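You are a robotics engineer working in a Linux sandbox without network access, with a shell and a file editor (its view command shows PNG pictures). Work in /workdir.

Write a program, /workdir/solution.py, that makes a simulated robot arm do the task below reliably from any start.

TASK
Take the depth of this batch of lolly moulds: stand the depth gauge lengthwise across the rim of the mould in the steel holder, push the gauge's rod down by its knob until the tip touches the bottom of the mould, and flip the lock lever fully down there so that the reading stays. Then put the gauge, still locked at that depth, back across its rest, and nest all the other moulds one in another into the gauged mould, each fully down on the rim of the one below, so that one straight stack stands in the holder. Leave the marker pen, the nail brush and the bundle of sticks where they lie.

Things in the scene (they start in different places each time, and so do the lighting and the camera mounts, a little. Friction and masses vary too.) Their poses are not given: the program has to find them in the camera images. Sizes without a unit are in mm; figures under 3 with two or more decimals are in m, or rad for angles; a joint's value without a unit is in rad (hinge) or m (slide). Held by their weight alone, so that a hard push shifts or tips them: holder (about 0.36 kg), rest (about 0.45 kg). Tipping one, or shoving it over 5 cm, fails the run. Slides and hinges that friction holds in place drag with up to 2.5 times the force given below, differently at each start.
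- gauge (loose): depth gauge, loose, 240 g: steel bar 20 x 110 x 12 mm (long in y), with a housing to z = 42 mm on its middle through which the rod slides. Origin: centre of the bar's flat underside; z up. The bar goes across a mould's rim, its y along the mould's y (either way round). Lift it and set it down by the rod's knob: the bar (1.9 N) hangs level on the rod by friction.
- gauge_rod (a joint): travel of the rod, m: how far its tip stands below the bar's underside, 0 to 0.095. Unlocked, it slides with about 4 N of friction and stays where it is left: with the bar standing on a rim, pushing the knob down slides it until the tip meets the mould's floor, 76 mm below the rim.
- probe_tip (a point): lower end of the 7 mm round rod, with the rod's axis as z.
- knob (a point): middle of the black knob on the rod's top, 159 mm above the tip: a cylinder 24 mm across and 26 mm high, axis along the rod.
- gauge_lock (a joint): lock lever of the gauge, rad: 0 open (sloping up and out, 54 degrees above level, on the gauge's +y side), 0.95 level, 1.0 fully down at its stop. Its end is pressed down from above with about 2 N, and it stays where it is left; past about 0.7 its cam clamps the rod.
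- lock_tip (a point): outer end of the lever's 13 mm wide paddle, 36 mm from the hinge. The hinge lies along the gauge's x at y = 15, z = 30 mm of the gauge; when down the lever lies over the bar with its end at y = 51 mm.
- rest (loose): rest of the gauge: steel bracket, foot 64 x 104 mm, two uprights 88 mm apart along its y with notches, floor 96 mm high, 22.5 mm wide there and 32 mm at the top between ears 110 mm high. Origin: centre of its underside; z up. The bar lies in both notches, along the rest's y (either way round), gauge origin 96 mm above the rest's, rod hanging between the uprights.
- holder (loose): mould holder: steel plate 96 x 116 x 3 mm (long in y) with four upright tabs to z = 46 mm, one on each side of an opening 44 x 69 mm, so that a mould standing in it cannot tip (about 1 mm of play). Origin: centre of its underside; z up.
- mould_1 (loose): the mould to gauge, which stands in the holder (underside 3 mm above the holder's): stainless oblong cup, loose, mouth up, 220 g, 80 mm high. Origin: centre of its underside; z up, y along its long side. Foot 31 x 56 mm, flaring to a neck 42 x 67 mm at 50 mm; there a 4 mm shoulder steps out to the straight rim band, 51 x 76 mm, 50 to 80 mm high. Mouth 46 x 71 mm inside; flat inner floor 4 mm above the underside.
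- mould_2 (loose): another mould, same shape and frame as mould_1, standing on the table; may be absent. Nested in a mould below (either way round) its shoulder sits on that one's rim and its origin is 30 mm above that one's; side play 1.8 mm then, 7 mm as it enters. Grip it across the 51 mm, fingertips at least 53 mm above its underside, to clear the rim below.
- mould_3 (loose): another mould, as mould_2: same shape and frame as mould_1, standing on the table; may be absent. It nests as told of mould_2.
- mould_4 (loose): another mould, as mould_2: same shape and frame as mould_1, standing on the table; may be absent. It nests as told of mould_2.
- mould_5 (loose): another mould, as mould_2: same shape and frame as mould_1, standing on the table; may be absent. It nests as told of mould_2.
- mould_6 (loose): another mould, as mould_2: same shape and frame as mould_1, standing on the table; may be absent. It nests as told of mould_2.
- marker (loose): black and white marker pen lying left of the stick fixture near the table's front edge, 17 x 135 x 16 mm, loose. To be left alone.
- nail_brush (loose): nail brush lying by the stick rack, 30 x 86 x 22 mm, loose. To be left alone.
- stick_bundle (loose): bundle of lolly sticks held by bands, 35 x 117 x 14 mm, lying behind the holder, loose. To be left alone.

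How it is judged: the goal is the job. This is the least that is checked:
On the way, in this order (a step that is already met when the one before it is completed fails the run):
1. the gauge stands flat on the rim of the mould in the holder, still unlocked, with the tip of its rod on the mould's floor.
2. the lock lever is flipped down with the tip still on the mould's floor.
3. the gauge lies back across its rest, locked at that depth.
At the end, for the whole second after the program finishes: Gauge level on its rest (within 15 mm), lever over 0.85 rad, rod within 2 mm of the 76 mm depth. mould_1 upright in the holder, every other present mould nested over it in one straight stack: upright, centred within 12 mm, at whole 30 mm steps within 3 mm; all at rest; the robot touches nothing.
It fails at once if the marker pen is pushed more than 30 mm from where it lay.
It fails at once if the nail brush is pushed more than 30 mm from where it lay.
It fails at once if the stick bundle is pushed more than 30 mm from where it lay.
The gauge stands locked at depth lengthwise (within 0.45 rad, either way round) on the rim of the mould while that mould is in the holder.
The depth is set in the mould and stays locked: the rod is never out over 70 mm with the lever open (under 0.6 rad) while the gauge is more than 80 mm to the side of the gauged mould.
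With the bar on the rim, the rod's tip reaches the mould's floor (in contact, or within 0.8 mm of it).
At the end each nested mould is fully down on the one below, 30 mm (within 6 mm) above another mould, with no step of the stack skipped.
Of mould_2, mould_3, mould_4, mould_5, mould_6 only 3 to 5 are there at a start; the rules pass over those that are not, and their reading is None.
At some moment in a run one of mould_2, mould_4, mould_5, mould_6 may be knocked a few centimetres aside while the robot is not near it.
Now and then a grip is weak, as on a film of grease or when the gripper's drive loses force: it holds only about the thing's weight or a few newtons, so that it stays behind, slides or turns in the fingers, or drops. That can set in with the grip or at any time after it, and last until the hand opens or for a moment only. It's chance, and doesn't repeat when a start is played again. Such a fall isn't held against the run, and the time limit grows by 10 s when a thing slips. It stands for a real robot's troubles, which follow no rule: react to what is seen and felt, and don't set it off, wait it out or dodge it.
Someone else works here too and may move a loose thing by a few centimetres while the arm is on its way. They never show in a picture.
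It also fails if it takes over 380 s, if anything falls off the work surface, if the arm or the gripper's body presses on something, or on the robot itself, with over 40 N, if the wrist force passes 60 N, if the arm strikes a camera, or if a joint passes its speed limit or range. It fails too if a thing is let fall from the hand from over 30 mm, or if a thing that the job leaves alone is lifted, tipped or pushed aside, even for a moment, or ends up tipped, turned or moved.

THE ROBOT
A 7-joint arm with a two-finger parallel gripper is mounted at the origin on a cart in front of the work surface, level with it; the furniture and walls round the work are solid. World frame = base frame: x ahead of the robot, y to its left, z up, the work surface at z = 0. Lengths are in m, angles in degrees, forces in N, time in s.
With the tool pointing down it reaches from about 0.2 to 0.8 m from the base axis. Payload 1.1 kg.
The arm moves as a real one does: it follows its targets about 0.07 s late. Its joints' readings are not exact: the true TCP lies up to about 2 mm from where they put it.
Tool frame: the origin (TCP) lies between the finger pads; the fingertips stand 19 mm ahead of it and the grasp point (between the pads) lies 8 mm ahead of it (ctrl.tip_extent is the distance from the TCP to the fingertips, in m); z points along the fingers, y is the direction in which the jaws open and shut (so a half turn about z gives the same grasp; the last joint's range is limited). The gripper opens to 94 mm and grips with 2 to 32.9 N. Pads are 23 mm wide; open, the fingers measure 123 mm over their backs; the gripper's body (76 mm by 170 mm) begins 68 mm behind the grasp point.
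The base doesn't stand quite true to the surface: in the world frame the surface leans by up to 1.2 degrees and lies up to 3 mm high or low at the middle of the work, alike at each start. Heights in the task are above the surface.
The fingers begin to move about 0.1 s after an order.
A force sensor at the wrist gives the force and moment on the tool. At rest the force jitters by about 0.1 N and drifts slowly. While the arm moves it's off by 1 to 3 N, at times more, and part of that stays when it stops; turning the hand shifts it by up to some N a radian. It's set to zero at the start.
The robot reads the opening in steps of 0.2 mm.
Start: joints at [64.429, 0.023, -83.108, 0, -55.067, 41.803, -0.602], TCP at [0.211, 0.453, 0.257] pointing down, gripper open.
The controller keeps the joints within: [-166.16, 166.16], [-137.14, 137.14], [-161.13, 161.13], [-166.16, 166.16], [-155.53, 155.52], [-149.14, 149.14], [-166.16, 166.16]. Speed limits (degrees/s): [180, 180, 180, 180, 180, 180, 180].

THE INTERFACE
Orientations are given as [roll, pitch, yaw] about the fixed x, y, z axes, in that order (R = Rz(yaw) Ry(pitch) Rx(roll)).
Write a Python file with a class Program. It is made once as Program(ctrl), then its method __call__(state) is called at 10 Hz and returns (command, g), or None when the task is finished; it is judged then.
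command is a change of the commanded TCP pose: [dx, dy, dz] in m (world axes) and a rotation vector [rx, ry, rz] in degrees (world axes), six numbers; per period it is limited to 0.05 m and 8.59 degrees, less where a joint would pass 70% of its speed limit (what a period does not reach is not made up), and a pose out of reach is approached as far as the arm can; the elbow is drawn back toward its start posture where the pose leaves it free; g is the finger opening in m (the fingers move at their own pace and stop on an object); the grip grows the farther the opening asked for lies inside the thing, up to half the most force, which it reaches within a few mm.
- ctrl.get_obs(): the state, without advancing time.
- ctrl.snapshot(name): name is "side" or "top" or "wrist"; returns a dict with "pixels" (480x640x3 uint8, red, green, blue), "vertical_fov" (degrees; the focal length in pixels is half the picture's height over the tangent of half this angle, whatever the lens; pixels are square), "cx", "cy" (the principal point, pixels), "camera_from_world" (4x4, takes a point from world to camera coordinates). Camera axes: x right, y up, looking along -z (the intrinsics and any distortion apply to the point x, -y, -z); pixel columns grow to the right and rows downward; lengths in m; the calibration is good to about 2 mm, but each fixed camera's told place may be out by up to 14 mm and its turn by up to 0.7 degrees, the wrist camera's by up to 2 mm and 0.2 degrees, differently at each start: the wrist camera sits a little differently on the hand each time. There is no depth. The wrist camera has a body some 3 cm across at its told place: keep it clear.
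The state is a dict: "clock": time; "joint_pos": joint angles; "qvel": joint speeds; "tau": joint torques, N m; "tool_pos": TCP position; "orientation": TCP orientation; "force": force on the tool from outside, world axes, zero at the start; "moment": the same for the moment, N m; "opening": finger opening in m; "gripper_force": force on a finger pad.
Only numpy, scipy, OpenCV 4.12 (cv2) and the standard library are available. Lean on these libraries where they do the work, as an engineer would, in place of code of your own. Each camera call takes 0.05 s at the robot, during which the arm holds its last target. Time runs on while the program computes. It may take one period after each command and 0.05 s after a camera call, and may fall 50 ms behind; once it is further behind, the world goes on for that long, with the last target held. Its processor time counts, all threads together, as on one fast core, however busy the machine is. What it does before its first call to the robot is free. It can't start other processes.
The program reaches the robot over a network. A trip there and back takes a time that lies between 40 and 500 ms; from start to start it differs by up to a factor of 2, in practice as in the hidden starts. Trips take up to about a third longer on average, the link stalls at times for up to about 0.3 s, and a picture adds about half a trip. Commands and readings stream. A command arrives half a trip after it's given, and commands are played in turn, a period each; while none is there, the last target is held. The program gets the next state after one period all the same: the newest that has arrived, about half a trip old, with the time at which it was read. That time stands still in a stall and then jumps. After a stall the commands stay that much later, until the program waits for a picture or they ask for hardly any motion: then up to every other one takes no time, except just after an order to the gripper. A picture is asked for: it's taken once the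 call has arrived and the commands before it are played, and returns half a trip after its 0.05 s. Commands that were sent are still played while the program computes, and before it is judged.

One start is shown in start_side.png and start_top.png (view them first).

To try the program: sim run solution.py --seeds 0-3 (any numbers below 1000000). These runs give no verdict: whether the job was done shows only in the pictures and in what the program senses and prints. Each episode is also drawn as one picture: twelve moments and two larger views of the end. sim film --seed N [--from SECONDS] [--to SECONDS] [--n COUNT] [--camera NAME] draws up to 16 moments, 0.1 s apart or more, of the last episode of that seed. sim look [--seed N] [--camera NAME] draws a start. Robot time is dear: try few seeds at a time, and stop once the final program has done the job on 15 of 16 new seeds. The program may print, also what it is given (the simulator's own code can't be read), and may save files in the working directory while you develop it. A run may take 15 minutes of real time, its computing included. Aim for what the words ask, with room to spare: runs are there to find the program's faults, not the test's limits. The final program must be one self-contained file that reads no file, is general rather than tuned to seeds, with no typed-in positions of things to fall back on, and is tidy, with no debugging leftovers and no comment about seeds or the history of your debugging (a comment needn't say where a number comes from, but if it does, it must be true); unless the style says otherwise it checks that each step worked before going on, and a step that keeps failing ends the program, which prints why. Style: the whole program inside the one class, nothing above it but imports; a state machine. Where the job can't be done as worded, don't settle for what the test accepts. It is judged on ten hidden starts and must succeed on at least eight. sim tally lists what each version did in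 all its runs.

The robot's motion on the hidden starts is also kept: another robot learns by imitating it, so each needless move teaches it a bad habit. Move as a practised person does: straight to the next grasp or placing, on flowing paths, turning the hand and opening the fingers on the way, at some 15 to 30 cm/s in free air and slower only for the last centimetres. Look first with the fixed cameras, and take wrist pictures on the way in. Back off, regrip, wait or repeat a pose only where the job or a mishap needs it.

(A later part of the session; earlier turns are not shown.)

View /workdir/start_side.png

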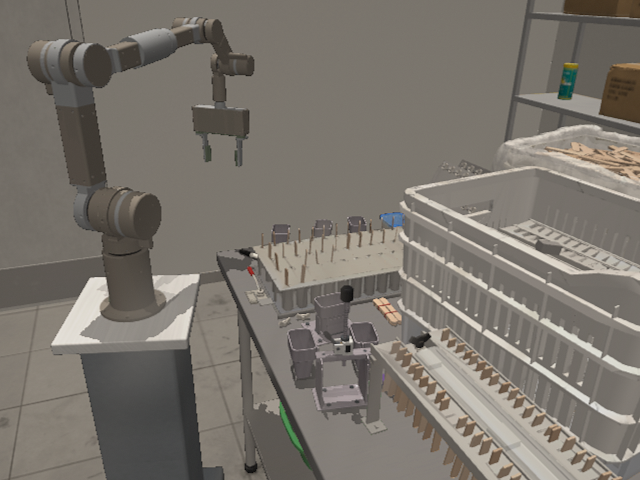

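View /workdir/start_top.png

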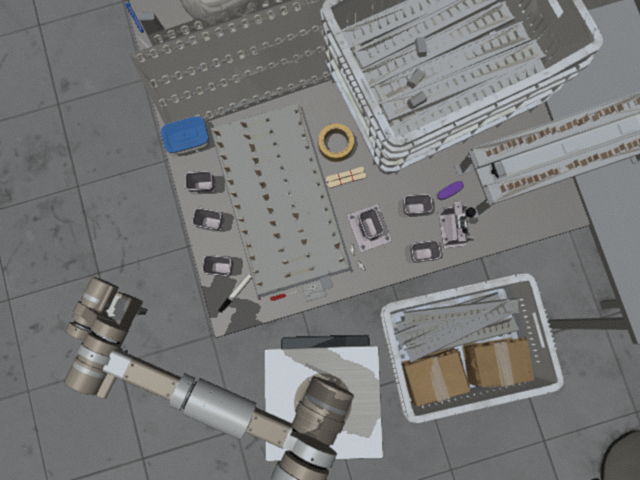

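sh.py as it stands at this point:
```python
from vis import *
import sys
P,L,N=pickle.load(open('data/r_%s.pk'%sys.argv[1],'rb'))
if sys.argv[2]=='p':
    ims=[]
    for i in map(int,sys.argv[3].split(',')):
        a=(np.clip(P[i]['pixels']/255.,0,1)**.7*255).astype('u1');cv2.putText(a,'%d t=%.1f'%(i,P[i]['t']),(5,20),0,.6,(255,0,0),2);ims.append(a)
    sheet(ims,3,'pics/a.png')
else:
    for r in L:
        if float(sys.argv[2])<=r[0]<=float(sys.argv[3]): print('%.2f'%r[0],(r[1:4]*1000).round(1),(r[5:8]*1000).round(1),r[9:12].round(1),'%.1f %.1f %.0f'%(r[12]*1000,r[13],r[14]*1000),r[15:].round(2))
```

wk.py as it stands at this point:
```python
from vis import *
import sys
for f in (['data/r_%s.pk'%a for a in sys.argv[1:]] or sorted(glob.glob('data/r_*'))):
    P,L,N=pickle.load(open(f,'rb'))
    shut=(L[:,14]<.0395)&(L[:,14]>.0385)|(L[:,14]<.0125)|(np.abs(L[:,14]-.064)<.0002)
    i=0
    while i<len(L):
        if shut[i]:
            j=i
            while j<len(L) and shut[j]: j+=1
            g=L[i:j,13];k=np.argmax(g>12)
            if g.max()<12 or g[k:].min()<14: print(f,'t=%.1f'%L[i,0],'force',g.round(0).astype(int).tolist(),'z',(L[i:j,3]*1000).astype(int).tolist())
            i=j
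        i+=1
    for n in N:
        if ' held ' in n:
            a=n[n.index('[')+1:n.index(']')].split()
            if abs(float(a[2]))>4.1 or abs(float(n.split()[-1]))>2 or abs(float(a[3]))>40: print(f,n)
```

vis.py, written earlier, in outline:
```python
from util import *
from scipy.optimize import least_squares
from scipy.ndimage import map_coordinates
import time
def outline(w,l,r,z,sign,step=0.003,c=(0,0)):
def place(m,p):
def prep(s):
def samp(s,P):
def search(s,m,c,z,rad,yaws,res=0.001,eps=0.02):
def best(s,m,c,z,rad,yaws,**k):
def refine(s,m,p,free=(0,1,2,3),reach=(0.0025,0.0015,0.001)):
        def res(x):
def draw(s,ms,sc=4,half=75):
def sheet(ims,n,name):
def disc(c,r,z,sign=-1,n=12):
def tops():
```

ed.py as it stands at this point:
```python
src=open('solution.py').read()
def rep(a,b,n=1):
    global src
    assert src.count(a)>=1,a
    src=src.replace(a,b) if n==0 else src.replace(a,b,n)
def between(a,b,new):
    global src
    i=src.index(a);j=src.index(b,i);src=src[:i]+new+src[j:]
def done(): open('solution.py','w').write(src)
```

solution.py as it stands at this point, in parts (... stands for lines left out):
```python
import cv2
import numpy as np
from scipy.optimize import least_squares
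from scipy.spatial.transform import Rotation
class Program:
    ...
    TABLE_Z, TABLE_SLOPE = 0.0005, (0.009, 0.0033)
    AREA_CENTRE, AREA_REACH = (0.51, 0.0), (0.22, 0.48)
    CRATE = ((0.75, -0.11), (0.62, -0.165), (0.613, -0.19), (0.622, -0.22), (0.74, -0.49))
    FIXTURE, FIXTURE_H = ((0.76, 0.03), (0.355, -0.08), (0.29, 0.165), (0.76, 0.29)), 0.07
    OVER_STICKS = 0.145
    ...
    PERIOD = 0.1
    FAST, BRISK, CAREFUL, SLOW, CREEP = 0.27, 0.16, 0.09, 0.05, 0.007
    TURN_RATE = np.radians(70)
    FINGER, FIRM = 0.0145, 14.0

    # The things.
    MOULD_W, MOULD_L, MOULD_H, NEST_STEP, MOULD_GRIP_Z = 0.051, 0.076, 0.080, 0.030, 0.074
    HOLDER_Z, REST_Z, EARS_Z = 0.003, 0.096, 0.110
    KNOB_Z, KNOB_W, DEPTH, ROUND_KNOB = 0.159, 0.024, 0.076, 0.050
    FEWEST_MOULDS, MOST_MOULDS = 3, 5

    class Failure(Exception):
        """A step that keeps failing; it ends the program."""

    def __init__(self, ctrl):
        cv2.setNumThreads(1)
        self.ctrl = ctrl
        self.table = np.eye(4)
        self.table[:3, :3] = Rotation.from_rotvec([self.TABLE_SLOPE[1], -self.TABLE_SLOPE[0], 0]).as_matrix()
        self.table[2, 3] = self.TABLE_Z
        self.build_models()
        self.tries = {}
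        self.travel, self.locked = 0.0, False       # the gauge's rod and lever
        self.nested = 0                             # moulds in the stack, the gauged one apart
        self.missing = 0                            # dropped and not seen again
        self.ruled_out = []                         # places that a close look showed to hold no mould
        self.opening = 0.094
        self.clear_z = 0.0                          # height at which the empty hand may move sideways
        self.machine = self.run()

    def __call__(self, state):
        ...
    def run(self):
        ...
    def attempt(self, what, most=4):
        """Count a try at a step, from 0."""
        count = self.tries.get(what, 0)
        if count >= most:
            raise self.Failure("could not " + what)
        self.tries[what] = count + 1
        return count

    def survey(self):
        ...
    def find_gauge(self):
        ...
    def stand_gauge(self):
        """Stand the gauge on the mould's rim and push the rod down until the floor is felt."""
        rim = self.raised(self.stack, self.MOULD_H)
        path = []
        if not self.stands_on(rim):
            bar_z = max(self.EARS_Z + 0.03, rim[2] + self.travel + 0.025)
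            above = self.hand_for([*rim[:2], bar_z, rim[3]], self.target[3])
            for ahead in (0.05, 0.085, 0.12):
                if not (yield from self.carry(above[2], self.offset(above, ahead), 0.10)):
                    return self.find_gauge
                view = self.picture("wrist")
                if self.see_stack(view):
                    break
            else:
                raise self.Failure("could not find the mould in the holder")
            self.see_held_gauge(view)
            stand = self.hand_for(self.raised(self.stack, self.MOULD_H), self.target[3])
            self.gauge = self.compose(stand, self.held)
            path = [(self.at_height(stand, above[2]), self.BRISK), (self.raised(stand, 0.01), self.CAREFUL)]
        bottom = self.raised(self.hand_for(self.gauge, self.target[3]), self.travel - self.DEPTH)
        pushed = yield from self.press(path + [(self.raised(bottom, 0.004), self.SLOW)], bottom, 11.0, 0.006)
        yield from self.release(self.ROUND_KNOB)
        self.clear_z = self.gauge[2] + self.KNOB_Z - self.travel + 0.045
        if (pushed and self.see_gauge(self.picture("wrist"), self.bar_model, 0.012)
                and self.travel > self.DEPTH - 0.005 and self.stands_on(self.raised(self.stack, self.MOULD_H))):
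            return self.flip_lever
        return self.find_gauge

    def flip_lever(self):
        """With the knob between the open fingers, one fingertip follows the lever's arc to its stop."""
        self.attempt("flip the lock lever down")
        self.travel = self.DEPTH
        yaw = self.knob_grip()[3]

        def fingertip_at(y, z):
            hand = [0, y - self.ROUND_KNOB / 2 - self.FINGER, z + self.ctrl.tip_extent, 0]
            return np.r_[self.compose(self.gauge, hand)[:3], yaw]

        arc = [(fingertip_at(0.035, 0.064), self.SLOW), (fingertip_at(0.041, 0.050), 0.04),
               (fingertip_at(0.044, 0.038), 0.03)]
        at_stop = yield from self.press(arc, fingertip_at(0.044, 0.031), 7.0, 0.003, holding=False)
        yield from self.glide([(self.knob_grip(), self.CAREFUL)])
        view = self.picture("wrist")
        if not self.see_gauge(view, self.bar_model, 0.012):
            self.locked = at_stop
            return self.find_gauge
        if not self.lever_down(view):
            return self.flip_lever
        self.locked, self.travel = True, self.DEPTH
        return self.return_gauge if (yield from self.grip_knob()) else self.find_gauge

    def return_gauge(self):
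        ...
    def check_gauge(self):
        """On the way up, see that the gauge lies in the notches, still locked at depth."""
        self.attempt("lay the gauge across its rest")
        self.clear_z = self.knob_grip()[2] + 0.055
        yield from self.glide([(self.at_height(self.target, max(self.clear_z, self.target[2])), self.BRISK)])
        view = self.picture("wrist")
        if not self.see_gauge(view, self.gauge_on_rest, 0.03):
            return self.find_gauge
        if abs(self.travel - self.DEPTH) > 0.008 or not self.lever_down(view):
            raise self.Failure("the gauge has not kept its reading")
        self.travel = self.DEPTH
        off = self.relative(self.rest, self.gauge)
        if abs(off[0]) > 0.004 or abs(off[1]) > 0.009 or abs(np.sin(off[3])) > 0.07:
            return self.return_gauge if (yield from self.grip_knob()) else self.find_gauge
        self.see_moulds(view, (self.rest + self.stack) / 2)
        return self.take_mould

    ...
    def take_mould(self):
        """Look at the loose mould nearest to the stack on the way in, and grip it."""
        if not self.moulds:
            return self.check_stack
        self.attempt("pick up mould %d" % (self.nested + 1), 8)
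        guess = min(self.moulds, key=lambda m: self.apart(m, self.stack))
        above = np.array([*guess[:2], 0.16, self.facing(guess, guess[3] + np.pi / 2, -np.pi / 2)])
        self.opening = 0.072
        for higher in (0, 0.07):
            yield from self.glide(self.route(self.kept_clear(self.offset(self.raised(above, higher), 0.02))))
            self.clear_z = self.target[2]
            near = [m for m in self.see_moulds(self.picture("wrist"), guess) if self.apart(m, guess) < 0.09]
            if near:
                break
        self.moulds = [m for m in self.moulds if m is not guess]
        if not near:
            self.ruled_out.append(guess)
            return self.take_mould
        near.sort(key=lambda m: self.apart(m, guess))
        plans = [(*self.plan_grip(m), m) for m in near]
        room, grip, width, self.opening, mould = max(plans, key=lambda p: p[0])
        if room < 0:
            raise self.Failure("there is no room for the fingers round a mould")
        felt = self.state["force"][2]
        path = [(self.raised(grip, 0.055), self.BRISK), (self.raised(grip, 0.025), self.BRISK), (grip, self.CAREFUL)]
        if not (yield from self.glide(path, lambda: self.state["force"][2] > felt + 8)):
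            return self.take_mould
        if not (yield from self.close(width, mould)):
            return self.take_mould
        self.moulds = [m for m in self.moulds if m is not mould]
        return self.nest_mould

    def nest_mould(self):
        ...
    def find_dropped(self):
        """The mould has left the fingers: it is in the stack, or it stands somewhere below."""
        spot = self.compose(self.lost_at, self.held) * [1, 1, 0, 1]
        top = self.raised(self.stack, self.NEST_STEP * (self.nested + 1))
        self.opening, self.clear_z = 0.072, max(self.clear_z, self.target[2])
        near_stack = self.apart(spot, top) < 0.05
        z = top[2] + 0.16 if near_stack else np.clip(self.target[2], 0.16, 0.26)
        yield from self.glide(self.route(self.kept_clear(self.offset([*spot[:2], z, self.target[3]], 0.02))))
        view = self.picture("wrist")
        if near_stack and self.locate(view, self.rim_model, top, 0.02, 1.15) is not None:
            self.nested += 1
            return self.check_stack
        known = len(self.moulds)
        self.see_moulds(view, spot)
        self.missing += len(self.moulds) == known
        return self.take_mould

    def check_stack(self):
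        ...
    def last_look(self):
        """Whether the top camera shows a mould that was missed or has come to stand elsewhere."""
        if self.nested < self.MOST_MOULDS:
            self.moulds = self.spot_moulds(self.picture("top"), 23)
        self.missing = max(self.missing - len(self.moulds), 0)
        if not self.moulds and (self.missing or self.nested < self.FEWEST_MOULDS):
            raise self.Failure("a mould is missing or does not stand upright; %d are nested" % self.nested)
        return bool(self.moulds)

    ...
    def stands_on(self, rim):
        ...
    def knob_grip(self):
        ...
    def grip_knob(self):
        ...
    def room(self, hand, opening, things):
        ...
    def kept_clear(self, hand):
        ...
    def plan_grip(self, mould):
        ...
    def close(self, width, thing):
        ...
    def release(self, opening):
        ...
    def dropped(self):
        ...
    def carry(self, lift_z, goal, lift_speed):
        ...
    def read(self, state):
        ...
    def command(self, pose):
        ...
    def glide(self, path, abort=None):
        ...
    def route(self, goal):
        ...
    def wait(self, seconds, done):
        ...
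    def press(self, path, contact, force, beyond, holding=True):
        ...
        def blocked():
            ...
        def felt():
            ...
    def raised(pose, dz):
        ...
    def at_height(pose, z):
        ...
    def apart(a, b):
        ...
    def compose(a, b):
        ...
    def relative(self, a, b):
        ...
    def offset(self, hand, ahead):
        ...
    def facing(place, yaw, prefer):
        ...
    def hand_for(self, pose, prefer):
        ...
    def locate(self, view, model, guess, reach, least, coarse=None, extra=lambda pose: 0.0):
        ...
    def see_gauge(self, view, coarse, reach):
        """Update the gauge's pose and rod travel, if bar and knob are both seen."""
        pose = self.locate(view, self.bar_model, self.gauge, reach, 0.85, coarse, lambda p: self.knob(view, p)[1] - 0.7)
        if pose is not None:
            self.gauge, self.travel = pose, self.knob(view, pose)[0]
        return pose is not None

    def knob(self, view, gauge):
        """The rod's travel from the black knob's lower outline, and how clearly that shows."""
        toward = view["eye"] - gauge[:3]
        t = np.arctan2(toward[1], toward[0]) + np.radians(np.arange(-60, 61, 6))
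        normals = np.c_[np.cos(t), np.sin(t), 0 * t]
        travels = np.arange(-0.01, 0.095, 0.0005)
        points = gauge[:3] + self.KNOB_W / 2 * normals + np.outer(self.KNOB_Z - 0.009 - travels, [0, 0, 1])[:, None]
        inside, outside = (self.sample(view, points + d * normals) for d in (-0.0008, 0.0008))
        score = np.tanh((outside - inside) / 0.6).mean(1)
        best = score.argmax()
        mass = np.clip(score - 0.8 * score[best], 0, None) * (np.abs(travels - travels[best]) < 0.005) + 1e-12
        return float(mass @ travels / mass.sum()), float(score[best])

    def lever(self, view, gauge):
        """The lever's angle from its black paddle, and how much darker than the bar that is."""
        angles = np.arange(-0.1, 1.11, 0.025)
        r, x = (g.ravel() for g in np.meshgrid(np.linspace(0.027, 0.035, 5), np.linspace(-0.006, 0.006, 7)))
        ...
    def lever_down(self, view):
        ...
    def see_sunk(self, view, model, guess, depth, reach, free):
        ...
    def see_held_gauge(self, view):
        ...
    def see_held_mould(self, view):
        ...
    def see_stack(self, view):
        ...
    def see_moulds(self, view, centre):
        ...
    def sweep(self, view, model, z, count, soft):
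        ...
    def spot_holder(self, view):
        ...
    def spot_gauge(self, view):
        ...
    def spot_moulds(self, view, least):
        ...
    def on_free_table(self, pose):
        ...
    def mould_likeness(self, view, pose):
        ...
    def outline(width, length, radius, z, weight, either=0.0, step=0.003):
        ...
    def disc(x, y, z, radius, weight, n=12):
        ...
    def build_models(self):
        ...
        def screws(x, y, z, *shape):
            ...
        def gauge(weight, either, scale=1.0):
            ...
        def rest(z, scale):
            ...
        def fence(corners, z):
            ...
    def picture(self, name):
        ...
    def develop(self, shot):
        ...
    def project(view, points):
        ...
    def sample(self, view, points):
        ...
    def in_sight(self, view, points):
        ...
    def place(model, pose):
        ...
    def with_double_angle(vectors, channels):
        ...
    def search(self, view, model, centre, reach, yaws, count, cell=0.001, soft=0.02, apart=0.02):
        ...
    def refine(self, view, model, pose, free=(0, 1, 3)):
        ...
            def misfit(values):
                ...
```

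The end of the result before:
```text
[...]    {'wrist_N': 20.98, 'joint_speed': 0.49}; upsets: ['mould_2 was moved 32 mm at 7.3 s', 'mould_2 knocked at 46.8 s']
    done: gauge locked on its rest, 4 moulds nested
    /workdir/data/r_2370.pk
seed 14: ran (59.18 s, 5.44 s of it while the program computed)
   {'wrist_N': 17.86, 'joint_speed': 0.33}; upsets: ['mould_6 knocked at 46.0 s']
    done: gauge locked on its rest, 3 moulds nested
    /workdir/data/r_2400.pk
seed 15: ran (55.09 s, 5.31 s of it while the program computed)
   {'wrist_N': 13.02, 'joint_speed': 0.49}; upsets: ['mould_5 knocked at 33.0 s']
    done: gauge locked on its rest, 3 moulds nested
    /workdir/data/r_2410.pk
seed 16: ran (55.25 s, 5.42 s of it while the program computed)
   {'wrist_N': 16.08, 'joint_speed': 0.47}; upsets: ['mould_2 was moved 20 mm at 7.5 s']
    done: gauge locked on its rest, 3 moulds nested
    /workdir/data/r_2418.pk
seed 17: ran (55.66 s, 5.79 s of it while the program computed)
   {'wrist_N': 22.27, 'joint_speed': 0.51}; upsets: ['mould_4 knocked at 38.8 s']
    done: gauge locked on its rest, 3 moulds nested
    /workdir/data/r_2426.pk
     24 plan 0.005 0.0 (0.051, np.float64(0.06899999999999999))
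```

```bash
cd /workdir; sed -n '/^seed 9:/,/^seed 12:/p' o.txt | cut -c1-160; python3 sh.py 2369 p 1,2,3,4,5,6; python3 wk.py | cut -c1-400; grep -E " press" o.txt | cut -c1-80 | head -70
```

View /workdir/pics/a.png

```text
seed 9: ran (26.89 s, 2.79 s of it while the program computed)
  peaks (forces smoothed over 0.04 s; joint_speed as a share of its limit): {'wrist_N': 17.84, 'joint_speed': 0.31}; upsets: ['mould_2 was moved 22 mm at 16.1 s
  printed:
    0.9 survey 0.46665 [ 0.492  -0.154   0.003   1.8326] [ 0.488  -0.39    0.096   1.7017] [ 0.636  0.312  0.524  0.31   0.42  -0.28   0.412  0.282]
    0.9 STATE find_gauge
    6.7 locate [0.48, 0.25, 0.25] [0.84] [ 0.4759 -0.3955  0.096   1.7314] [-12.1  -5.5   0.   29.7]
    6.7 gauge [0.0076 0.7107] [0.075  0.6657]
    8.7 close True 0.023166 16.4
    8.7 STATE stand_gauge
    10.7 locate [0.77, 0.36, 0.32] [0.78] [ 0.4777 -0.1585  0.003   1.8561] [-14.3  -4.5   0.   23.5]
    10.7 level -0.8
    10.7 held 0.76 [ 0.2 -1.   0.  -2.7] 0.0
    14.2 press True [ 1.7 -0.8  0.9] -6.0 [-1.9  1.1 11.9]
    15.0 locate [0.71, 0.44, 0.37] [0.81] [ 0.4786 -0.1585  0.083   1.878 ] [ 0.9  0.1  0.  21.9]
    15.0 gauge [0.0754 0.6474] [0.1    0.3639]
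    15.0 STATE flip_lever
    16.8 press True [-0.1  0.2 -0.4] -3.0 [-2.   0.9  8.2]
    18.2 locate [0.61, 0.46, 0.4] [0.66, 0.37, 0.47] [ 0.4834 -0.157   0.083   1.8577] [  4.8   1.5   0.  -20.3]
    18.2 gauge [0.0748 0.6305] [1.025 0.686]
    19.4 close True 0.023166 16.5
    19.4 STATE return_gauge
    21.9 locate [0.77, 0.41, 0.35] [0.82] [ 0.4791 -0.3958  0.      1.7122] [  3.3  -0.3   0.  -19.2]
    21.9 held 0.74 [-0.4 -0.2  0.  -5.1] 0.0
    23.9 press True [ 0.5  0.1 -0.3] -3.0 [-2.4  0.2  3. ]
    24.1 STATE check_gauge
    25.3 locate [0.54, 0.32, 0.3] [0.71, 0.28, 0.4] [ 0.4793 -0.3953  0.096   1.7131] [0.2 0.5 0.  0.9]
    25.3 gauge [0.0931 0.4647] [1.     0.6767]
    stopped: the gauge has not kept its reading
    /workdir/data/r_2369.pk
seed 12: ran (69.01 s, 6.53 s of it while the program computed)
data/r_2368.pk t=18.3 force [0, 0, 0, 0, 0, 0, 13, 16, 16, 16, 16, 16, 16, 16, 16, 16, 16, 16, 16, 16, 16, 16, 16, 16, 16, 16, 16, 16, 16, 16, 16, 16, 16, 16, 16, 16, 16, 16, 16, 16, 16, 16, 16] z [172, 174, 175, 176, 175, 174, 173, 173, 173, 173, 173, 173, 174, 180, 192, 211, 228, 245, 259, 273, 281, 285, 285, 285, 285, 285, 281, 280, 280, 280, 280, 279, 268, 251, 233, 222, 213, 207, 203, 198, 19
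data/r_2369.pk t=7.9 force [0, 0, 0, 0, 0, 0, 13, 16, 16, 16, 16, 16, 16, 16, 16, 16, 16, 16, 16, 16, 16, 16, 16, 16, 16, 16, 16, 16, 16, 16, 16, 16, 16, 16, 16, 16, 16, 16, 16, 16, 16, 16, 16, 16, 16, 16, 16, 16, 16, 16, 16, 16, 16, 16] z [267, 260, 255, 254, 253, 253, 254, 254, 254, 254, 254, 254, 254, 257, 267, 279, 289, 297, 302, 303, 303, 303, 300, 299, 299, 299, 299, 296, 295, 297, 297, 293,
data/r_2369.pk t=18.7 force [0, 0, 0, 0, 0, 0, 13, 16, 16, 16, 16, 16, 16, 16, 16, 16, 16, 16, 16, 16, 16, 16, 16, 16, 16, 16, 16, 16, 16, 16, 16, 16, 16, 16, 16, 16, 16, 16, 16, 16, 16, 16, 16] z [173, 175, 176, 175, 174, 173, 173, 173, 173, 173, 173, 173, 175, 181, 193, 212, 230, 245, 263, 276, 283, 284, 284, 283, 283, 283, 281, 280, 280, 280, 280, 279, 270, 255, 237, 222, 211, 205, 200, 195, 19
data/r_2400.pk t=7.6 force [0, 0, 0, 0, 0, 13, 16, 16, 16, 16, 16, 16, 16, 16, 16, 16, 16, 16, 16, 16, 16, 16, 16, 16, 16, 16, 16, 16, 16, 16, 16, 16, 16, 16, 16, 16, 16, 16, 16, 16, 16, 16, 16, 16, 16, 16, 16, 16, 16] z [245, 241, 239, 239, 239, 239, 239, 239, 239, 239, 239, 242, 252, 263, 270, 279, 286, 287, 287, 287, 287, 287, 285, 284, 284, 284, 283, 283, 282, 278, 270, 260, 252, 245, 239, 232
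data/r_2400.pk t=16.5 force [0, 0, 0, 0, 0, 13, 16, 16, 16, 16, 16, 16, 16, 16, 16, 16, 16, 16, 16, 16, 16, 16, 16, 16, 16, 16, 16, 16, 16, 16, 16, 16, 16, 16, 16, 16, 16, 16, 16, 16, 16] z [172, 172, 172, 172, 172, 172, 172, 172, 172, 172, 175, 185, 198, 215, 233, 248, 263, 276, 283, 284, 283, 283, 283, 283, 283, 280, 279, 279, 279, 278, 270, 253, 236, 220, 210, 204, 199, 194, 190, 187, 185]
    13.7 press True [1.  0.1 1.3] -6.0 [-1.6  0.3 14.9]
    16.5 press True [ 0.3  1.6 -0.5] -3.0 [-2.8 -1.4  9.1]
    23.4 press True [ 0.2 -0.5 -0.1] -3.0 [-1.1  0.2  4.8]
    34.0 press True [0.4 0.1 0.5] -2.5 [-1.7 -1.3  7.1]
    43.5 press True [ 0.3  0.4 -0.9] -2.5 [-1.1 -0.4  2.8]
    54.0 press True [ 0.1 -0.6 -0.4] -2.5 [-1.1 -1.2  2.8]
    64.8 press True [ 0.2 -0.5 -0.4] -2.5 [-0.9 -0.8  2.9]
    14.2 press True [ 1.7 -0.8  0.9] -6.0 [-1.9  1.1 11.9]
    16.8 press True [-0.1  0.2 -0.4] -3.0 [-2.   0.9  8.2]
    23.9 press True [ 0.5  0.1 -0.3] -3.0 [-2.4  0.2  3. ]
    13.5 press True [1.3 0.1 0.6] -6.0 [ 0.5  1.2 13.2]
    16.0 press True [ 0.9  0.8 -0.4] -3.0 [-1.6  0.1  8. ]
    22.6 press True [ 0.5  0.1 -0.2] -3.0 [-1.3 -0.1  3.6]
    32.6 press True [ 0.1  0.4 -0.3] -2.5 [-1.4  1.5  4.5]
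    41.8 press True [ 0.4  0.5 -0.1] -2.5 [-2.4  0.4  4.6]
    51.7 press True [ 0.1 -0.6 -0.6] -2.5 [-1.9  0.4  3.5]
    65.1 press True [-0.1 -0.6 -0.7] -2.5 [-1.4  0.9  3. ]
    13.2 press True [ 0.9 -0.2  0.8] -6.0 [-3.9  0.3 15.5]
    15.8 press True [ 0.6  1.1 -0.2] -3.0 [-1.5  0.7  9. ]
    22.4 press True [ 0.1  0.1 -0.1] -3.0 [-0.3  0.3  3.4]
    32.4 press True [0.5 0.2 0.9] -2.5 [-1.3 -0.9  7.7]
    42.0 press True [0.3 0.6 0.3] -2.5 [-0.5 -0.1  4.6]
    52.0 press True [ 0.2 -0.4 -0.5] -2.5 [-0.8 -0.1  2.6]
    62.2 press True [ 0.1 -0.7 -0.5] -2.5 [-0.9  0.   3. ]
    13.2 press True [ 1.7 -0.5  0.3] -6.0 [-1.4  1.8 12.3]
    15.7 press True [ 0.1 -0.  -0.2] -3.0 [-2.7 -0.3  9.4]
    21.7 press True [ 0.1 -0.6 -0.5] -3.0 [0.3 1.  3.1]
    34.8 press True [ 0.6  0.5 -1.3] -4.6 [-0.4 -0.3  3.5]
    44.8 press True [-0.  -0.6 -0.5] -2.5 [-1.8  0.5  3.4]
    55.5 press True [ 0.  -0.4 -0.7] -2.5 [-2.2  1.   3. ]
    13.5 press True [ 2.5 -0.4 -0.7] -6.0 [-0.7  1.9 11.9]
    16.0 press True [-0.1 -0.1 -0.4] -3.0 [-3.2 -0.5 10.4]
    22.1 press True [ 0.3 -0.  -0.3] -3.0 [-0.4  0.4  3.2]
    32.1 press True [ 0.2  0.5 -0. ] -2.5 [-1.7  1.2  6.6]
    41.2 press True [ 0.2  0.6 -0.3] -2.5 [-0.1  1.   3.5]
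    51.2 press True [-0.2 -0.3 -0. ] -2.5 [-1.4  0.5  4.8]
    13.1 press True [1.5 0.4 0.1] -6.0 [-1.7  1.3 12.7]
    15.6 press True [ 0.1  0.4 -0.4] -3.0 [-2.7  0.1 10.5]
    21.6 press True [ 0.7  0.1 -0.4] -3.0 [-0.   0.3  3.1]
    31.3 press True [ 0.2  0.6 -0.2] -2.5 [-2.7  1.4  5.9]
    40.8 press True [ 0.1  0.5 -0.7] -2.5 [-1.6  1.1  3.2]
    51.5 press True [ 0.3 -0.4 -1.2] -2.5 [-2.  -0.9  2.5]
    12.7 press True [ 2.1 -0.3  1.9] -6.0 [-2.4  1.  16.1]
    15.0 press True [-0.2 -0.2 -0.1] -3.0 [-2.3 -0.1  7.3]
    21.1 press True [ 0.1 -0.6 -0.5] -3.0 [-0.3  0.6  4.2]
    30.7 press True [ 0.2  0.2 -0.3] -2.5 [-1.5  0.5  5.9]
    39.3 press True [ 0.2  0.5 -0.3] -2.5 [-0.3  1.   5.8]
    52.0 press True [-0.  -0.3 -0.9] -2.5 [-0.6 -0.2  2.5]
```

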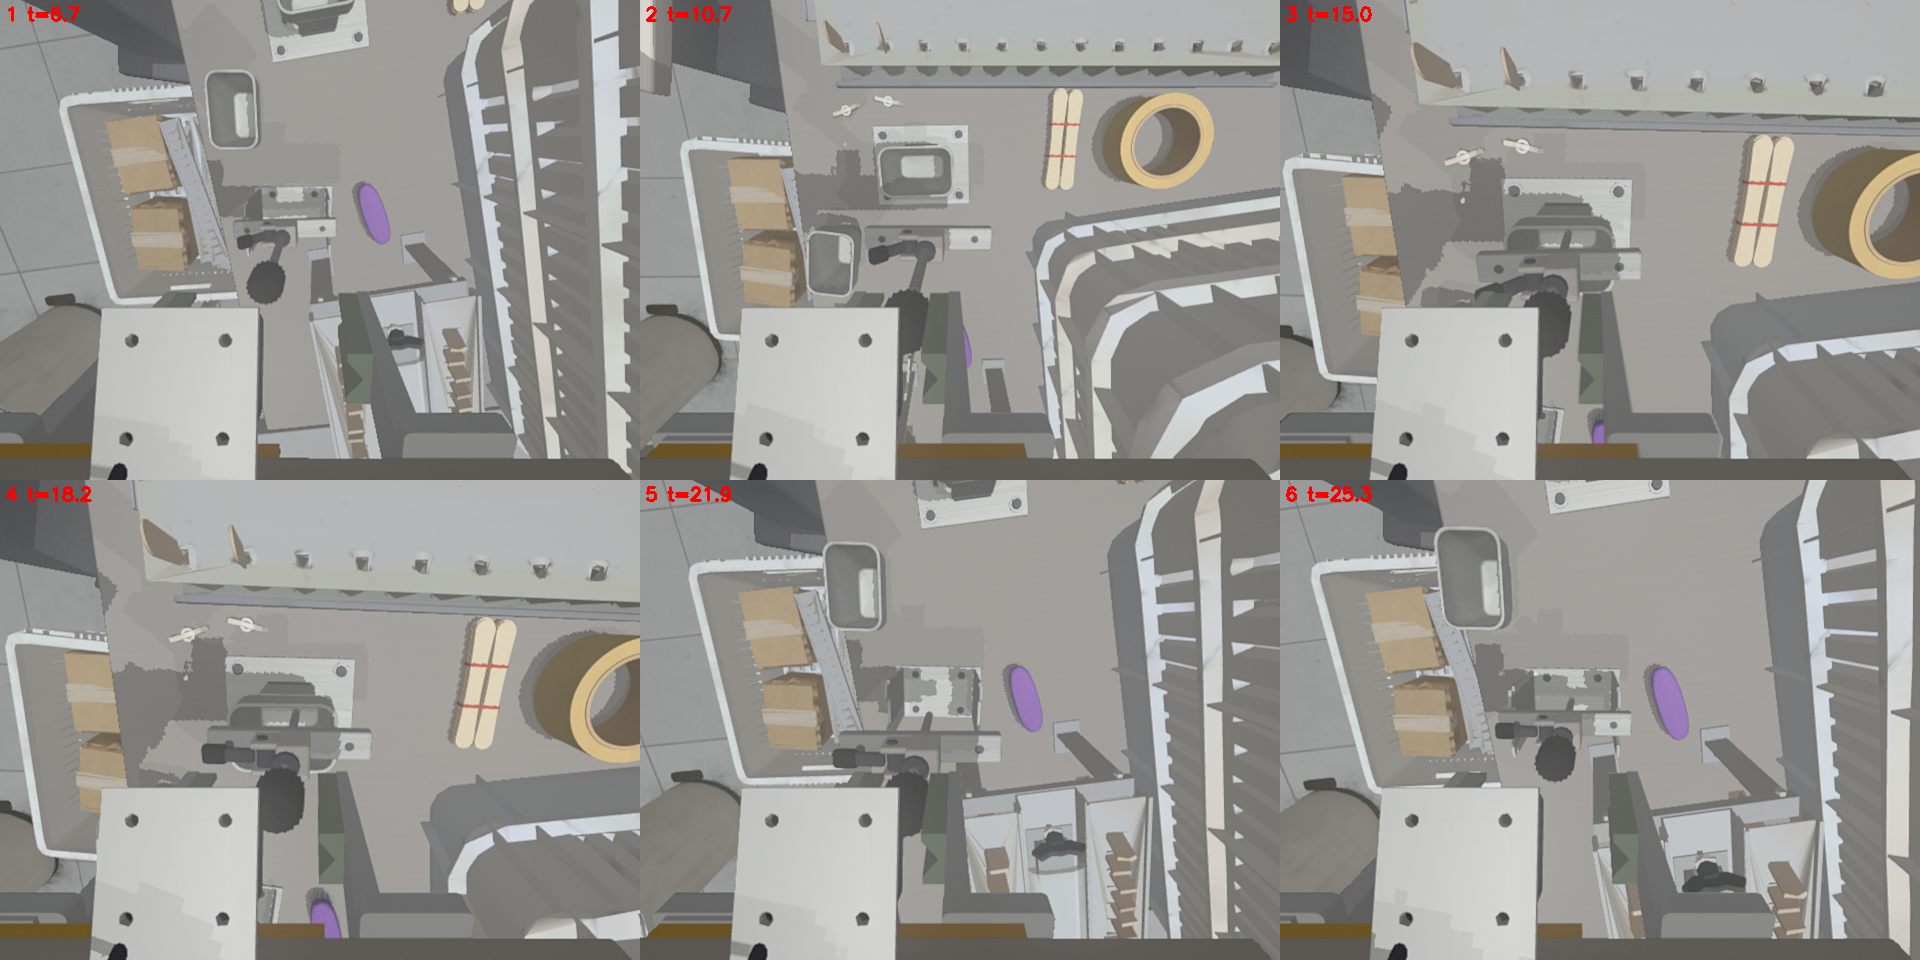

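```bash
cd /workdir; grep -A2 "STATE flip" o.txt | grep locate | sed 's/.*\] \[/[/'; cat > t12.py <<'E'
from vis import *
import re,solution,sys
p=solution.Program(None);D=[]
for f in sorted(glob.glob('data/r_*')+glob.glob('data/old/r_*')):
    P,L,N=pickle.load(open(f,'rb'));p.mount=P[0]['mount']
    if '1805' in f: continue
    k=0
    for n in N:
        m=re.match(r'([\d.]+) locate .*?\[ *(0\.\d+ +-0\.\d+ +0\.0(83|96) +[-\d.]+) *\]',n)
        if not m: continue
        s=min(P,key=lambda s:abs(s['t']-float(m[1])));D.append((k,p.develop(s),np.array(m[2].split(),float)));k+=1
def knob(view,gauge,r,lo,hi,wt):
    toward = view["eye"] - gauge[:3]
    t = np.arctan2(toward[1], toward[0]) + np.radians(np.arange(0,360,8)+4)
    normals = np.c_[np.cos(t), np.sin(t), 0 * t]
    near=normals@toward>0
    travels = np.arange(-0.01, 0.095, 0.0005)
    ring=gauge[:3]+r*normals+np.outer(np.where(near,-lo,hi),[0,0,1])
    points = ring + np.outer(p.KNOB_Z - travels, [0, 0, 1])[:, None]
    inside, outside = (p.sample(view, points + d * normals) for d in (-0.001, 0.001))
    w=p.in_sight(view,points)*np.where(near,1,wt)
    score = (np.tanh((outside - inside) / 0.6)*w).sum(1)/np.maximum(w.sum(1),15)
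    best = score.argmax()
    mass = np.clip(score - 0.8 * score[best], 0, None) * (np.abs(travels - travels[best]) < 0.005) + 1e-12
    return mass @ travels / mass.sum(), score[best], score[np.abs(travels - travels[best]) > 0.01].max()
for a in [(.012,.009,.013,0),(.012,.009,.013,1),(.012,.013,.013,1),(.0125,.013,.013,1),(.012,.011,.012,1),(.012,.010,.011,1),(.0115,.011,.011,1)]:
    print(a)
    for k in range(4):
        r=np.array([knob(v,g,*a) for kk,v,g in D if kk==k])
        print('  ',k,'travel',np.percentile(r[:,0]*1000,[0,50,100]).round(1),'score',np.percentile(r[:,1],[0,50]).round(2),'margin',(r[:,1]-r[:,2]).min().round(2))
E
python3 t12.py
```

```text
[  4.2   1.2   0.  -11.9]
[  4.8   1.5   0.  -20.3]
[ 4.5  1.8  0.  15.6]
[  2.8   0.5   0.  -21.3]
[  0.9  -0.9   0.  -17.1]
[ 0.4 -0.5  0.  -3.5]
[  0.9   0.2   0.  -17.1]
[-0.3 -0.   0.  -7. ]
(0.012, 0.009, 0.013, 0)
   0 travel [ 7.5 24.5 34.9] score [0.78 0.92] margin 0.39
   1 travel [73.7 75.3 75.9] score [0.71 0.9 ] margin 0.41
   2 travel [72.7 75.5 76.5] score [0.73 0.9 ] margin 0.36
   3 travel [73.3 74.8 75.9] score [0.59 0.8 ] margin 0.21
(0.012, 0.009, 0.013, 1)
   0 travel [ 9.9 29.9 41.5] score [0.59 0.7 ] margin 0.29
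   1 travel [73.6 76.  76.5] score [0.51 0.68] margin 0.14
   2 travel [73.6 76.6 77.2] score [0.52 0.67] margin 0.21
   3 travel [77.9 79.9 81.4] score [0.57 0.66] margin 0.23
(0.012, 0.013, 0.013, 1)
   0 travel [ 3.5 30.5 42.4] score [0.48 0.53] margin 0.02
   1 travel [68.7 71.3 72. ] score [0.52 0.67] margin 0.21
   2 travel [69.1 71.5 72.6] score [0.46 0.61] margin 0.13
   3 travel [71.9 80.9 82.3] score [0.49 0.55] margin 0.01
(0.0125, 0.013, 0.013, 1)
   0 travel [ 1.7 29.1 44.6] score [0.45 0.46] margin 0.0
   1 travel [68.3 70.1 70.5] score [0.5  0.67] margin 0.2
   2 travel [67.8 70.1 70.7] score [0.45 0.58] margin 0.11
   3 travel [67.5 82.6 84.6] score [0.43 0.54] margin 0.0
(0.012, 0.011, 0.012, 1)
   0 travel [ 7.5 29.1 40.6] score [0.54 0.64] margin 0.2
   1 travel [70.5 73.6 74.3] score [0.52 0.65] margin 0.12
   2 travel [71.1 73.9 74.8] score [0.48 0.64] margin 0.21
   3 travel [77.2 79.1 80.7] score [0.55 0.62] margin 0.13
(0.012, 0.01, 0.011, 1)
   0 travel [ 8.7 27.6 39.5] score [0.64 0.75] margin 0.36
   1 travel [72.9 75.2 75.7] score [0.52 0.73] margin 0.13
   2 travel [72.8 75.9 77.1] score [0.61 0.77] margin 0.23
   3 travel [76.1 77.8 79.2] score [0.61 0.7 ] margin 0.29
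(0.0115, 0.011, 0.011, 1)
   0 travel [ 8.8 26.6 38.5] score [0.72 0.86] margin 0.52
   1 travel [73.4 75.4 75.9] score [0.55 0.83] margin 0.16
   2 travel [72.7 75.9 77.5] score [0.7  0.86] margin 0.39
   3 travel [75.5 76.9 78.2] score [0.67 0.76] margin 0.4
```

```bash
cd /workdir; sed -i 's/^for a in .*/for a in [(.011,.012,.012,1),(.011,.012,.011,.5),(.011,.0115,.011,.5),(.0113,.011,.0105,.5)]:/' t12.py; python3 t12.py; python3 sh.py 2369 15 17.3
```

```text
(0.011, 0.012, 0.012, 1)
   0 travel [ 9.  26.6 38.3] score [0.73 0.87] margin 0.5
   1 travel [74.  75.6 76.3] score [0.55 0.85] margin 0.15
   2 travel [73.  76.  77.7] score [0.67 0.85] margin 0.35
   3 travel [75.5 77.  78.3] score [0.67 0.79] margin 0.42
(0.011, 0.012, 0.011, 0.5)
   0 travel [ 8.4 25.7 37.4] score [0.74 0.9 ] margin 0.44
   1 travel [73.6 75.2 75.7] score [0.67 0.88] margin 0.22
   2 travel [72.6 75.4 76.8] score [0.7  0.87] margin 0.31
   3 travel [74.6 76.1 77.2] score [0.63 0.8 ] margin 0.31
(0.011, 0.0115, 0.011, 0.5)
   0 travel [ 8.7 25.9 37.6] score [0.74 0.9 ] margin 0.44
   1 travel [74.2 75.6 76.2] score [0.67 0.88] margin 0.25
   2 travel [72.9 75.8 77.1] score [0.7  0.87] margin 0.31
   3 travel [74.9 76.3 77.4] score [0.63 0.81] margin 0.31
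(0.0113, 0.011, 0.0105, 0.5)
   0 travel [ 8.4 25.8 37.4] score [0.76 0.9 ] margin 0.47
   1 travel [74.  75.4 76. ] score [0.67 0.89] margin 0.25
   2 travel [72.6 75.7 77. ] score [0.72 0.89] margin 0.36
   3 travel [74.7 76.1 77.3] score [0.65 0.81] margin 0.33
15.14 [ 478.  -158.9  167.4] [ 480.  -158.   165.8] [-0.1  0.4 -0.1] 49.9 0.0 50 [-0.01 -0.    0.01]
15.24 [ 478.  -158.9  167.4] [ 481.  -157.7  163.8] [-0.3  0.3 -0.2] 50.1 0.0 50 [-0.02 -0.    0.01]
15.33 [ 478.1 -158.5  167.4] [ 480.7 -157.8  160.7] [-0.4  0.3 -0.5] 50.1 0.0 50 [-0.01  0.01  0.01]
15.43 [ 478.2 -158.1  167.2] [ 479.2 -158.3  157.1] [-0.3  0.2 -0.5] 50.1 0.0 50 [-0.01 -0.01  0.01]
15.53 [ 478.2 -157.6  166.1] [ 477.9 -158.7  153.6] [-0.3  0.1 -0.2] 50.1 0.0 50 [-0.01  0.01  0.  ]
15.63 [ 478.7 -157.   164.2] [ 476.8 -159.   150.3] [-0.1  0.   0.3] 50.1 0.0 50 [-0.01 -0.   -0.  ]
15.73 [ 479.5 -156.9  162.6] [ 476.  -159.3  147.3] [ 0.1  0.4 -0.2] 50.1 0.0 50 [-0.01 -0.    0.01]
15.84 [ 480.6 -157.4  162.2] [ 475.3 -159.5  144.4] [-2.8 -0.7  7.7] 50.1 3.7 50 [-0.25  0.81  0.  ]
15.93 [ 479.4 -157.   159.4] [ 474.8 -159.7  141.5] [-3.8 -0.9  5.9] 50.1 3.0 50 [-0.27  0.87  0.  ]
16.03 [ 477.8 -156.5  155. ] [ 474.4 -159.8  138.8] [-4.3 -1.5  4.6] 50.1 2.5 50 [-0.27  0.86 -0.  ]
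16.13 [ 477.4 -156.3  151.3] [ 474.3 -159.8  136.3] [-2.6 -0.   2.9] 50.1 1.8 50 [-0.21  0.6   0.01]
16.23 [ 478.  -156.5  147.8] [ 474.3 -159.8  133.8] [ 0.3 -0.2 -0.8] 50.1 0.0 50 [-0.04 -0.03  0.01]
16.34 [ 477.1 -156.7  144.7] [ 474.3 -159.8  131.7] [0.  0.6 1.5] 50.1 0.9 50 [0.02 0.04 0.  ]
16.43 [ 476.1 -157.7  142.4] [ 474.3 -159.8  130.4] [-0.3  1.1  1.5] 50.1 1.0 50 [ 0.08  0.04 -0.01]
16.53 [ 475.4 -158.7  140.1] [ 474.3 -159.8  130. ] [-0.   0.7  1.3] 50.1 0.9 50 [ 0.09  0.03 -0.02]
16.64 [ 475.  -159.3  137.6] [ 474.3 -159.8  130. ] [-0.4  0.6  1.3] 50.1 0.9 50 [ 0.1   0.07 -0.02]
16.73 [ 474.6 -159.5  135.2] [ 474.3 -159.8  130. ] [-0.5  0.7  1.5] 50.1 0.9 50 [ 0.11  0.09 -0.01]
16.84 [ 474.2 -159.6  132.6] [ 474.4 -159.8  131.5] [-2.   0.9  8.2] 50.1 4.2 50 [ 0.09  0.57 -0.04]
16.93 [ 474.2 -159.7  132.6] [ 474.9 -159.6  136. ] [-1.4  0.8  8.9] 50.1 4.7 50 [ 0.08  0.58 -0.04]
17.04 [ 474.3 -159.8  132.6] [ 475.7 -159.4  143.4] [-2.2  0.8  9.1] 50.1 4.7 50 [ 0.09  0.66 -0.05]
17.13 [ 474.3 -159.8  132.6] [ 476.6 -159.1  152.4] [-2.1  0.8  9.2] 50.1 4.6 50 [ 0.1   0.66 -0.06]
17.23 [ 474.3 -159.8  132.6] [ 477.4 -158.8  160.9] [-2.1  0.8  9.6] 50.1 5.0 50 [ 0.08  0.68 -0.03]
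```

```bash
cd /workdir; python3 - <<'E'
from ed import *
between("    def knob(self","        best = score.argmax()",'''    def knob(self, view, gauge):
        """The rod's travel from the black knob's outline, and how clearly that shows."""
        t = np.radians(np.arange(0, 360, 8))
        normals = np.c_[np.cos(t), np.sin(t), 0 * t]
        near = normals @ (view["eye"] - gauge[:3]) > 0
        travels = np.arange(-0.01, 0.095, 0.0005)
        heights = self.KNOB_Z - travels[:, None] + np.where(near, -0.011, 0.0105)
        points = gauge[:3] + 0.0113 * normals + heights[..., None] * [0, 0, 1]
        inside, outside = (self.sample(view, points + d * normals) for d in (-0.001, 0.001))
        weights = self.in_sight(view, points) * np.where(near, 1, 0.5)
        score = (np.tanh((outside - inside) / 0.6) * weights).sum(1) / np.maximum(weights.sum(1), 15)
''')
rep("0.076, 0.050\n","0.076, 0.054\n")
between("        arc = [","        yield from self.glide([(self.knob_grip()",'''        arc = [(fingertip_at(y, z), 0.04) for y, z in ((0.0415, 0.063), (0.048, 0.055), (0.051, 0.045), (0.051, 0.037))]
        at_stop = yield from self.press(arc, fingertip_at(0.051, 0.031), 7.0, 0.003, holding=False)
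''')
rep("self.bar_model, 0.012)","self.bar_model, 0.016)",0)
rep('self.attempt("lay the gauge across its rest")','self.attempt("leave the gauge across its rest, locked at depth")')
between("        if not self.see_gauge(view, self.gauge_on_rest, 0.03)","        off = self.relative(self.rest",'''        kept = (self.see_gauge(view, self.gauge_on_rest, 0.03) and abs(self.travel - self.DEPTH) < 0.005
                and self.lever_down(view))
        self.travel = self.DEPTH
        if not kept:
            return self.find_gauge
''')
between("            near = [m for m in self.see_moulds","        felt = self.state",'''            seen = sorted(self.see_moulds(self.picture("wrist"), guess), key=lambda m: self.apart(m, guess))
            if seen and self.apart(seen[0], guess) < 0.09:
                break
        else:
            self.moulds = [m for m in self.moulds if m is not guess]
            self.ruled_out.append(guess)
            return self.take_mould
        self.moulds = [m for m in self.moulds if m is not guess]
        for mould in seen:
            room, grip, width, self.opening = self.plan_grip(mould)
            if room > 0:
                break
        else:
            raise self.Failure("there is no room for the fingers round a mould")
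''')
rep('''        known = len(self.moulds)
        self.see_moulds(view, spot)
        self.missing += len(self.moulds) == known
''','''        self.due = max(self.due, self.nested + len(self.moulds) + 1)
        self.see_moulds(view, spot)
''')
rep('''        self.missing = max(self.missing - len(self.moulds), 0)
        if not self.moulds and (self.missing or self.nested < self.FEWEST_MOULDS):
''','''        if not self.moulds and self.nested < self.due:
''')
rep("        self.missing = 0                            # dropped and not seen again\n","        self.due = self.FEWEST_MOULDS               # moulds known to belong in it\n")
rep('''        """Count a try at a step, from 0."""
        count = self.tries.get(what, 0)
        if count >= most:
            raise self.Failure("could not " + what)
        self.tries[what] = count + 1
        return count
''','''        """Count a try at a step."""
        self.tries[what] = self.tries.get(what, 0) + 1
        if self.tries[what] > most:
            raise self.Failure("could not " + what)
''')
done()
E
cat > inj.py <<'E'
import sys
sys.path.insert(0,'/workdir')
import numpy as np, dev
class Program(dev.Program):
    """fault injection: gauge left behind twice, short push, short lever press, end-on grips, drop into stack, unseated mould"""
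    def __init__(s,c):
        super().__init__(c);s.n={}
    def k(s,n):
        s.n[n]=s.n.get(n,0)+1;return s.n[n]
    def carry(s,z,goal,v):
        k=s.k('carry%d%d'%(s.gripped*1000,s.locked))
        if (s.gripped<.03 and k==1) or (s.gripped>.03 and s.nested==1 and s.k('m1')==1):
            o=s.opening;s.opening=s.gripped+.01;s.note('INJ stay')
            yield from s.glide([(s.raised(s.target,0),.1)])
            yield from s.glide([(s.raised(s.target,.035),.1)]);s.opening=o
        return (yield from super().carry(z,goal,v))
    def press(s,p,c,f,b,**k):
        n=s.k('p%d'%f)
        if f==11 and n==1:
            s.note('INJ short push');yield from s.glide(p[:-1]+[(s.raised(c,.02),.05)]);return True
        if f==7 and n==1:
            s.note('INJ short lever');yield from s.glide(p[:2]);return False
        if f==2.5 and s.gripped>.03 and s.nested==2 and s.k('d')==1:
            s.note('INJ drop in');yield from s.glide(p[:-1]);o=s.opening;s.opening=s.gripped+.01
            yield from s.glide([(s.target,.1)]);yield from s.glide([(s.raised(s.target,.02),.1)]);s.opening=o
            yield from s.wait(2,s.dropped);return False
        return (yield from super().press(p,c,f,b,**k))
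    def plan_grip(s,m):
        if s.nested in (0,2):
            s.note('INJ end-on');room=s.room
            s.room=lambda h,o,t: room(h,o,t) if o>.08 else -1
            r=super().plan_grip(m);del s.room;return r
        return super().plan_grip(m)
    def see_stack(s,v):
        r=super().see_stack(v)
        if not s.moulds and s.opening==.072 and s.nested>2 and s.k('lv')==1: s.level=.01;s.note('INJ level')
        return r
E
sim run inj.py --seeds 9,18 > o.txt; grep -E "seed|peaks|INJ|STATE|plan|press|close|gauge|done|stop|Err|held|line " o.txt | cut -c1-150
```

```text
seed 9: ran (78.28 s, 6.76 s of it while the program computed)
  peaks (forces smoothed over 0.04 s; joint_speed as a share of its limit): {'wrist_N': 25.81, 'joint_speed': 0.4}; upsets: ['mould_2 was moved 22 mm 
    0.9 STATE find_gauge
    6.8 gauge [0.0084 0.76  ] [0.075  0.6617]
    8.7 close True 0.023166 16.4
    8.7 STATE stand_gauge
    8.7 INJ stay
    10.5 STATE find_gauge
    11.8 gauge [0.0084 0.7733] [0.05   0.6766]
    13.7 close True 0.023166 16.4
    13.7 STATE stand_gauge
    15.7 held 0.79 [-0.1 -0.9  0.  -2.8] 0.0
    15.7 INJ short push
    19.1 gauge [0.0514 0.8234] [0.075  0.7021]
    19.1 STATE find_gauge
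    20.7 gauge [0.0522 0.7713] [0.1    0.7072]
    22.4 close True 0.023166 16.5
    22.4 STATE stand_gauge
    23.6 press True [ 0.6 -0.4  0.2] -6.0 [-2.   0.6 14.2]
    24.3 gauge [0.0753 0.7075] [0.1    0.3454]
    24.3 STATE flip_lever
    24.3 INJ short lever
    26.1 gauge [0.0752 0.7247] [0.4   0.657]
    26.1 STATE flip_lever
    28.1 press True [ 0.5  0.4 -0.4] -3.0 [-3.  -0.8  9.4]
    29.4 gauge [0.0733 0.6723] [0.975  0.6651]
    30.2 close True 0.023166 16.4
    30.2 STATE return_gauge
    30.2 INJ stay
    32.0 STATE find_gauge
    33.1 gauge [0.0739 0.6476] [1.     0.6863]
    34.8 close True 0.023166 16.4
    34.8 STATE return_gauge
    37.3 held 0.69 [-0.3 -0.2  0.   2.8] 0.0
    39.3 press True [ 0.5  0.1 -0.3] -3.0 [-2.   0.4  3.4]
    39.5 STATE check_gauge
    40.7 gauge [0.076  0.6563] [1.025  0.6632]
    40.7 STATE take_mould
    42.7 INJ end-on
    42.7 plan 0.005 0.0 (0.076, np.float64(0.094))
    45.7 close True 0.075834 16.4
    45.7 STATE nest_mould
    48.5 held 0.82 [ 0.3 -0.6  0.2  1.3] -0.6
    50.8 press True [ 0.1  0.3 -0.1] -2.5 [-2.2  0.6  6.5]
    51.0 STATE take_mould
    53.8 plan 0.005 0.0 (0.051, np.float64(0.06899999999999999))
    55.4 close False 0.075834 16.5
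    55.4 STATE take_mould
    56.9 plan 0.005 0.0 (0.051, np.float64(0.06899999999999999))
    58.4 close False 0.075834 16.4
    58.4 STATE take_mould
    59.9 plan 0.005 0.0 (0.051, np.float64(0.06899999999999999))
    61.4 close False 0.075636 16.5
    61.4 STATE take_mould
    62.9 plan 0.005 0.0 (0.051, np.float64(0.06899999999999999))
    64.4 close False 0.075636 16.4
    64.4 STATE take_mould
    66.0 plan 0.005 0.0 (0.051, np.float64(0.06899999999999999))
    67.5 close False 0.075636 16.5
    67.5 STATE take_mould
    69.0 plan 0.005 0.0 (0.051, np.float64(0.06899999999999999))
    70.6 close False 0.074844 16.5
    70.6 STATE take_mould
    72.1 plan 0.005 0.0 (0.051, np.float64(0.06899999999999999))
    73.6 close False 0.074844 16.4
    73.6 STATE take_mould
    75.1 plan 0.005 0.0 (0.051, np.float64(0.06899999999999999))
    76.7 close False 0.074844 16.4
    76.7 STATE take_mould
    stopped: could not pick up mould 2
seed 18: stopped at 58.52 s: the arm or the gripper's body pressed on something with over 40 N (gripper body/arm wrist3 on mould_2_c11) (58.52 s, 5.68
  peaks (forces smoothed over 0.04 s; joint_speed as a share of its limit): {'wrist_N': 45.74, 'joint_speed': 0.4}; upsets: ['mould_4 knocked at 7.5 s
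    0.5 STATE find_gauge
    6.2 gauge [0.0231 0.9486] [0.05   1.0718]
    8.0 close True 0.023166 16.4
    8.0 STATE stand_gauge
    8.0 INJ stay
    9.7 STATE find_gauge
    10.7 gauge [0.0233 0.9583] [0.025  1.0842]
    12.3 close True 0.023166 16.4
    12.3 STATE stand_gauge
    14.2 held 0.68 [ 0.6 -0.7  0.  -4.2] 0.0
    14.2 INJ short push
    17.1 gauge [0.0516 0.9118] [0.025  1.1711]
    17.1 STATE find_gauge
    18.3 gauge [0.0528 0.9023] [0.05   1.0815]
    19.8 close True 0.023166 16.5
    19.8 STATE stand_gauge
    20.9 press True [ 1.1 -0.5 -0.1] -6.0 [-2.6  0.4 15.5]
    21.4 gauge [0.0751 0.9032] [0.05   0.5045]
    21.4 STATE flip_lever
    21.4 INJ short lever
    23.0 gauge [0.0749 0.864 ] [0.4    1.1063]
    23.0 STATE flip_lever
    24.9 press True [ 0.5  0.  -0.4] -3.0 [-1.8 -1.3  9.7]
    26.0 gauge [0.0732 0.8959] [0.975  1.1057]
    26.6 close True 0.023166 16.5
    26.6 STATE return_gauge
    26.6 INJ stay
    28.3 STATE find_gauge
    29.1 gauge [0.0736 0.8032] [1.025  1.0469]
    30.6 close True 0.023166 16.5
    30.6 STATE return_gauge
    32.8 held 0.64 [-0.8  0.2  0.  -4.4] 0.0
    34.6 press True [ 0.3 -0.1 -0.3] -3.0 [-0.2 -0.1  2.9]
    34.8 STATE check_gauge
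    35.8 gauge [0.0755 0.8792] [1.075  1.0263]
    35.8 STATE take_mould
    37.5 INJ end-on
    37.5 plan 0.005 0.0 (0.076, np.float64(0.094))
    40.4 close True 0.07603199999999999 16.4
    40.4 STATE nest_mould
    43.1 held 0.8 [ 0.  -0.   1.5  4.5] -0.5
    45.2 press True [ 0.6  0.6 -0.1] -2.5 [-1.2  0.2  4.9]
    45.4 STATE take_mould
    47.1 plan 0.005 0.0 (0.051, np.float64(0.06899999999999999))
    48.0 STATE take_mould
    49.1 plan 0.005 0.0 (0.051, np.float64(0.06899999999999999))
    50.4 STATE take_mould
    51.6 plan 0.005 0.0 (0.051, np.float64(0.06899999999999999))
    52.9 STATE take_mould
    54.3 plan 0.005 0.0 (0.051, np.float64(0.06899999999999999))
    55.6 STATE take_mould
    56.9 plan 0.005 0.0 (0.051, np.float64(0.06899999999999999))
seed 9 drawn, picture: /workdir/pics/film_52_9.png
seed 18 drawn, picture: /workdir/pics/film_52_18.png
```

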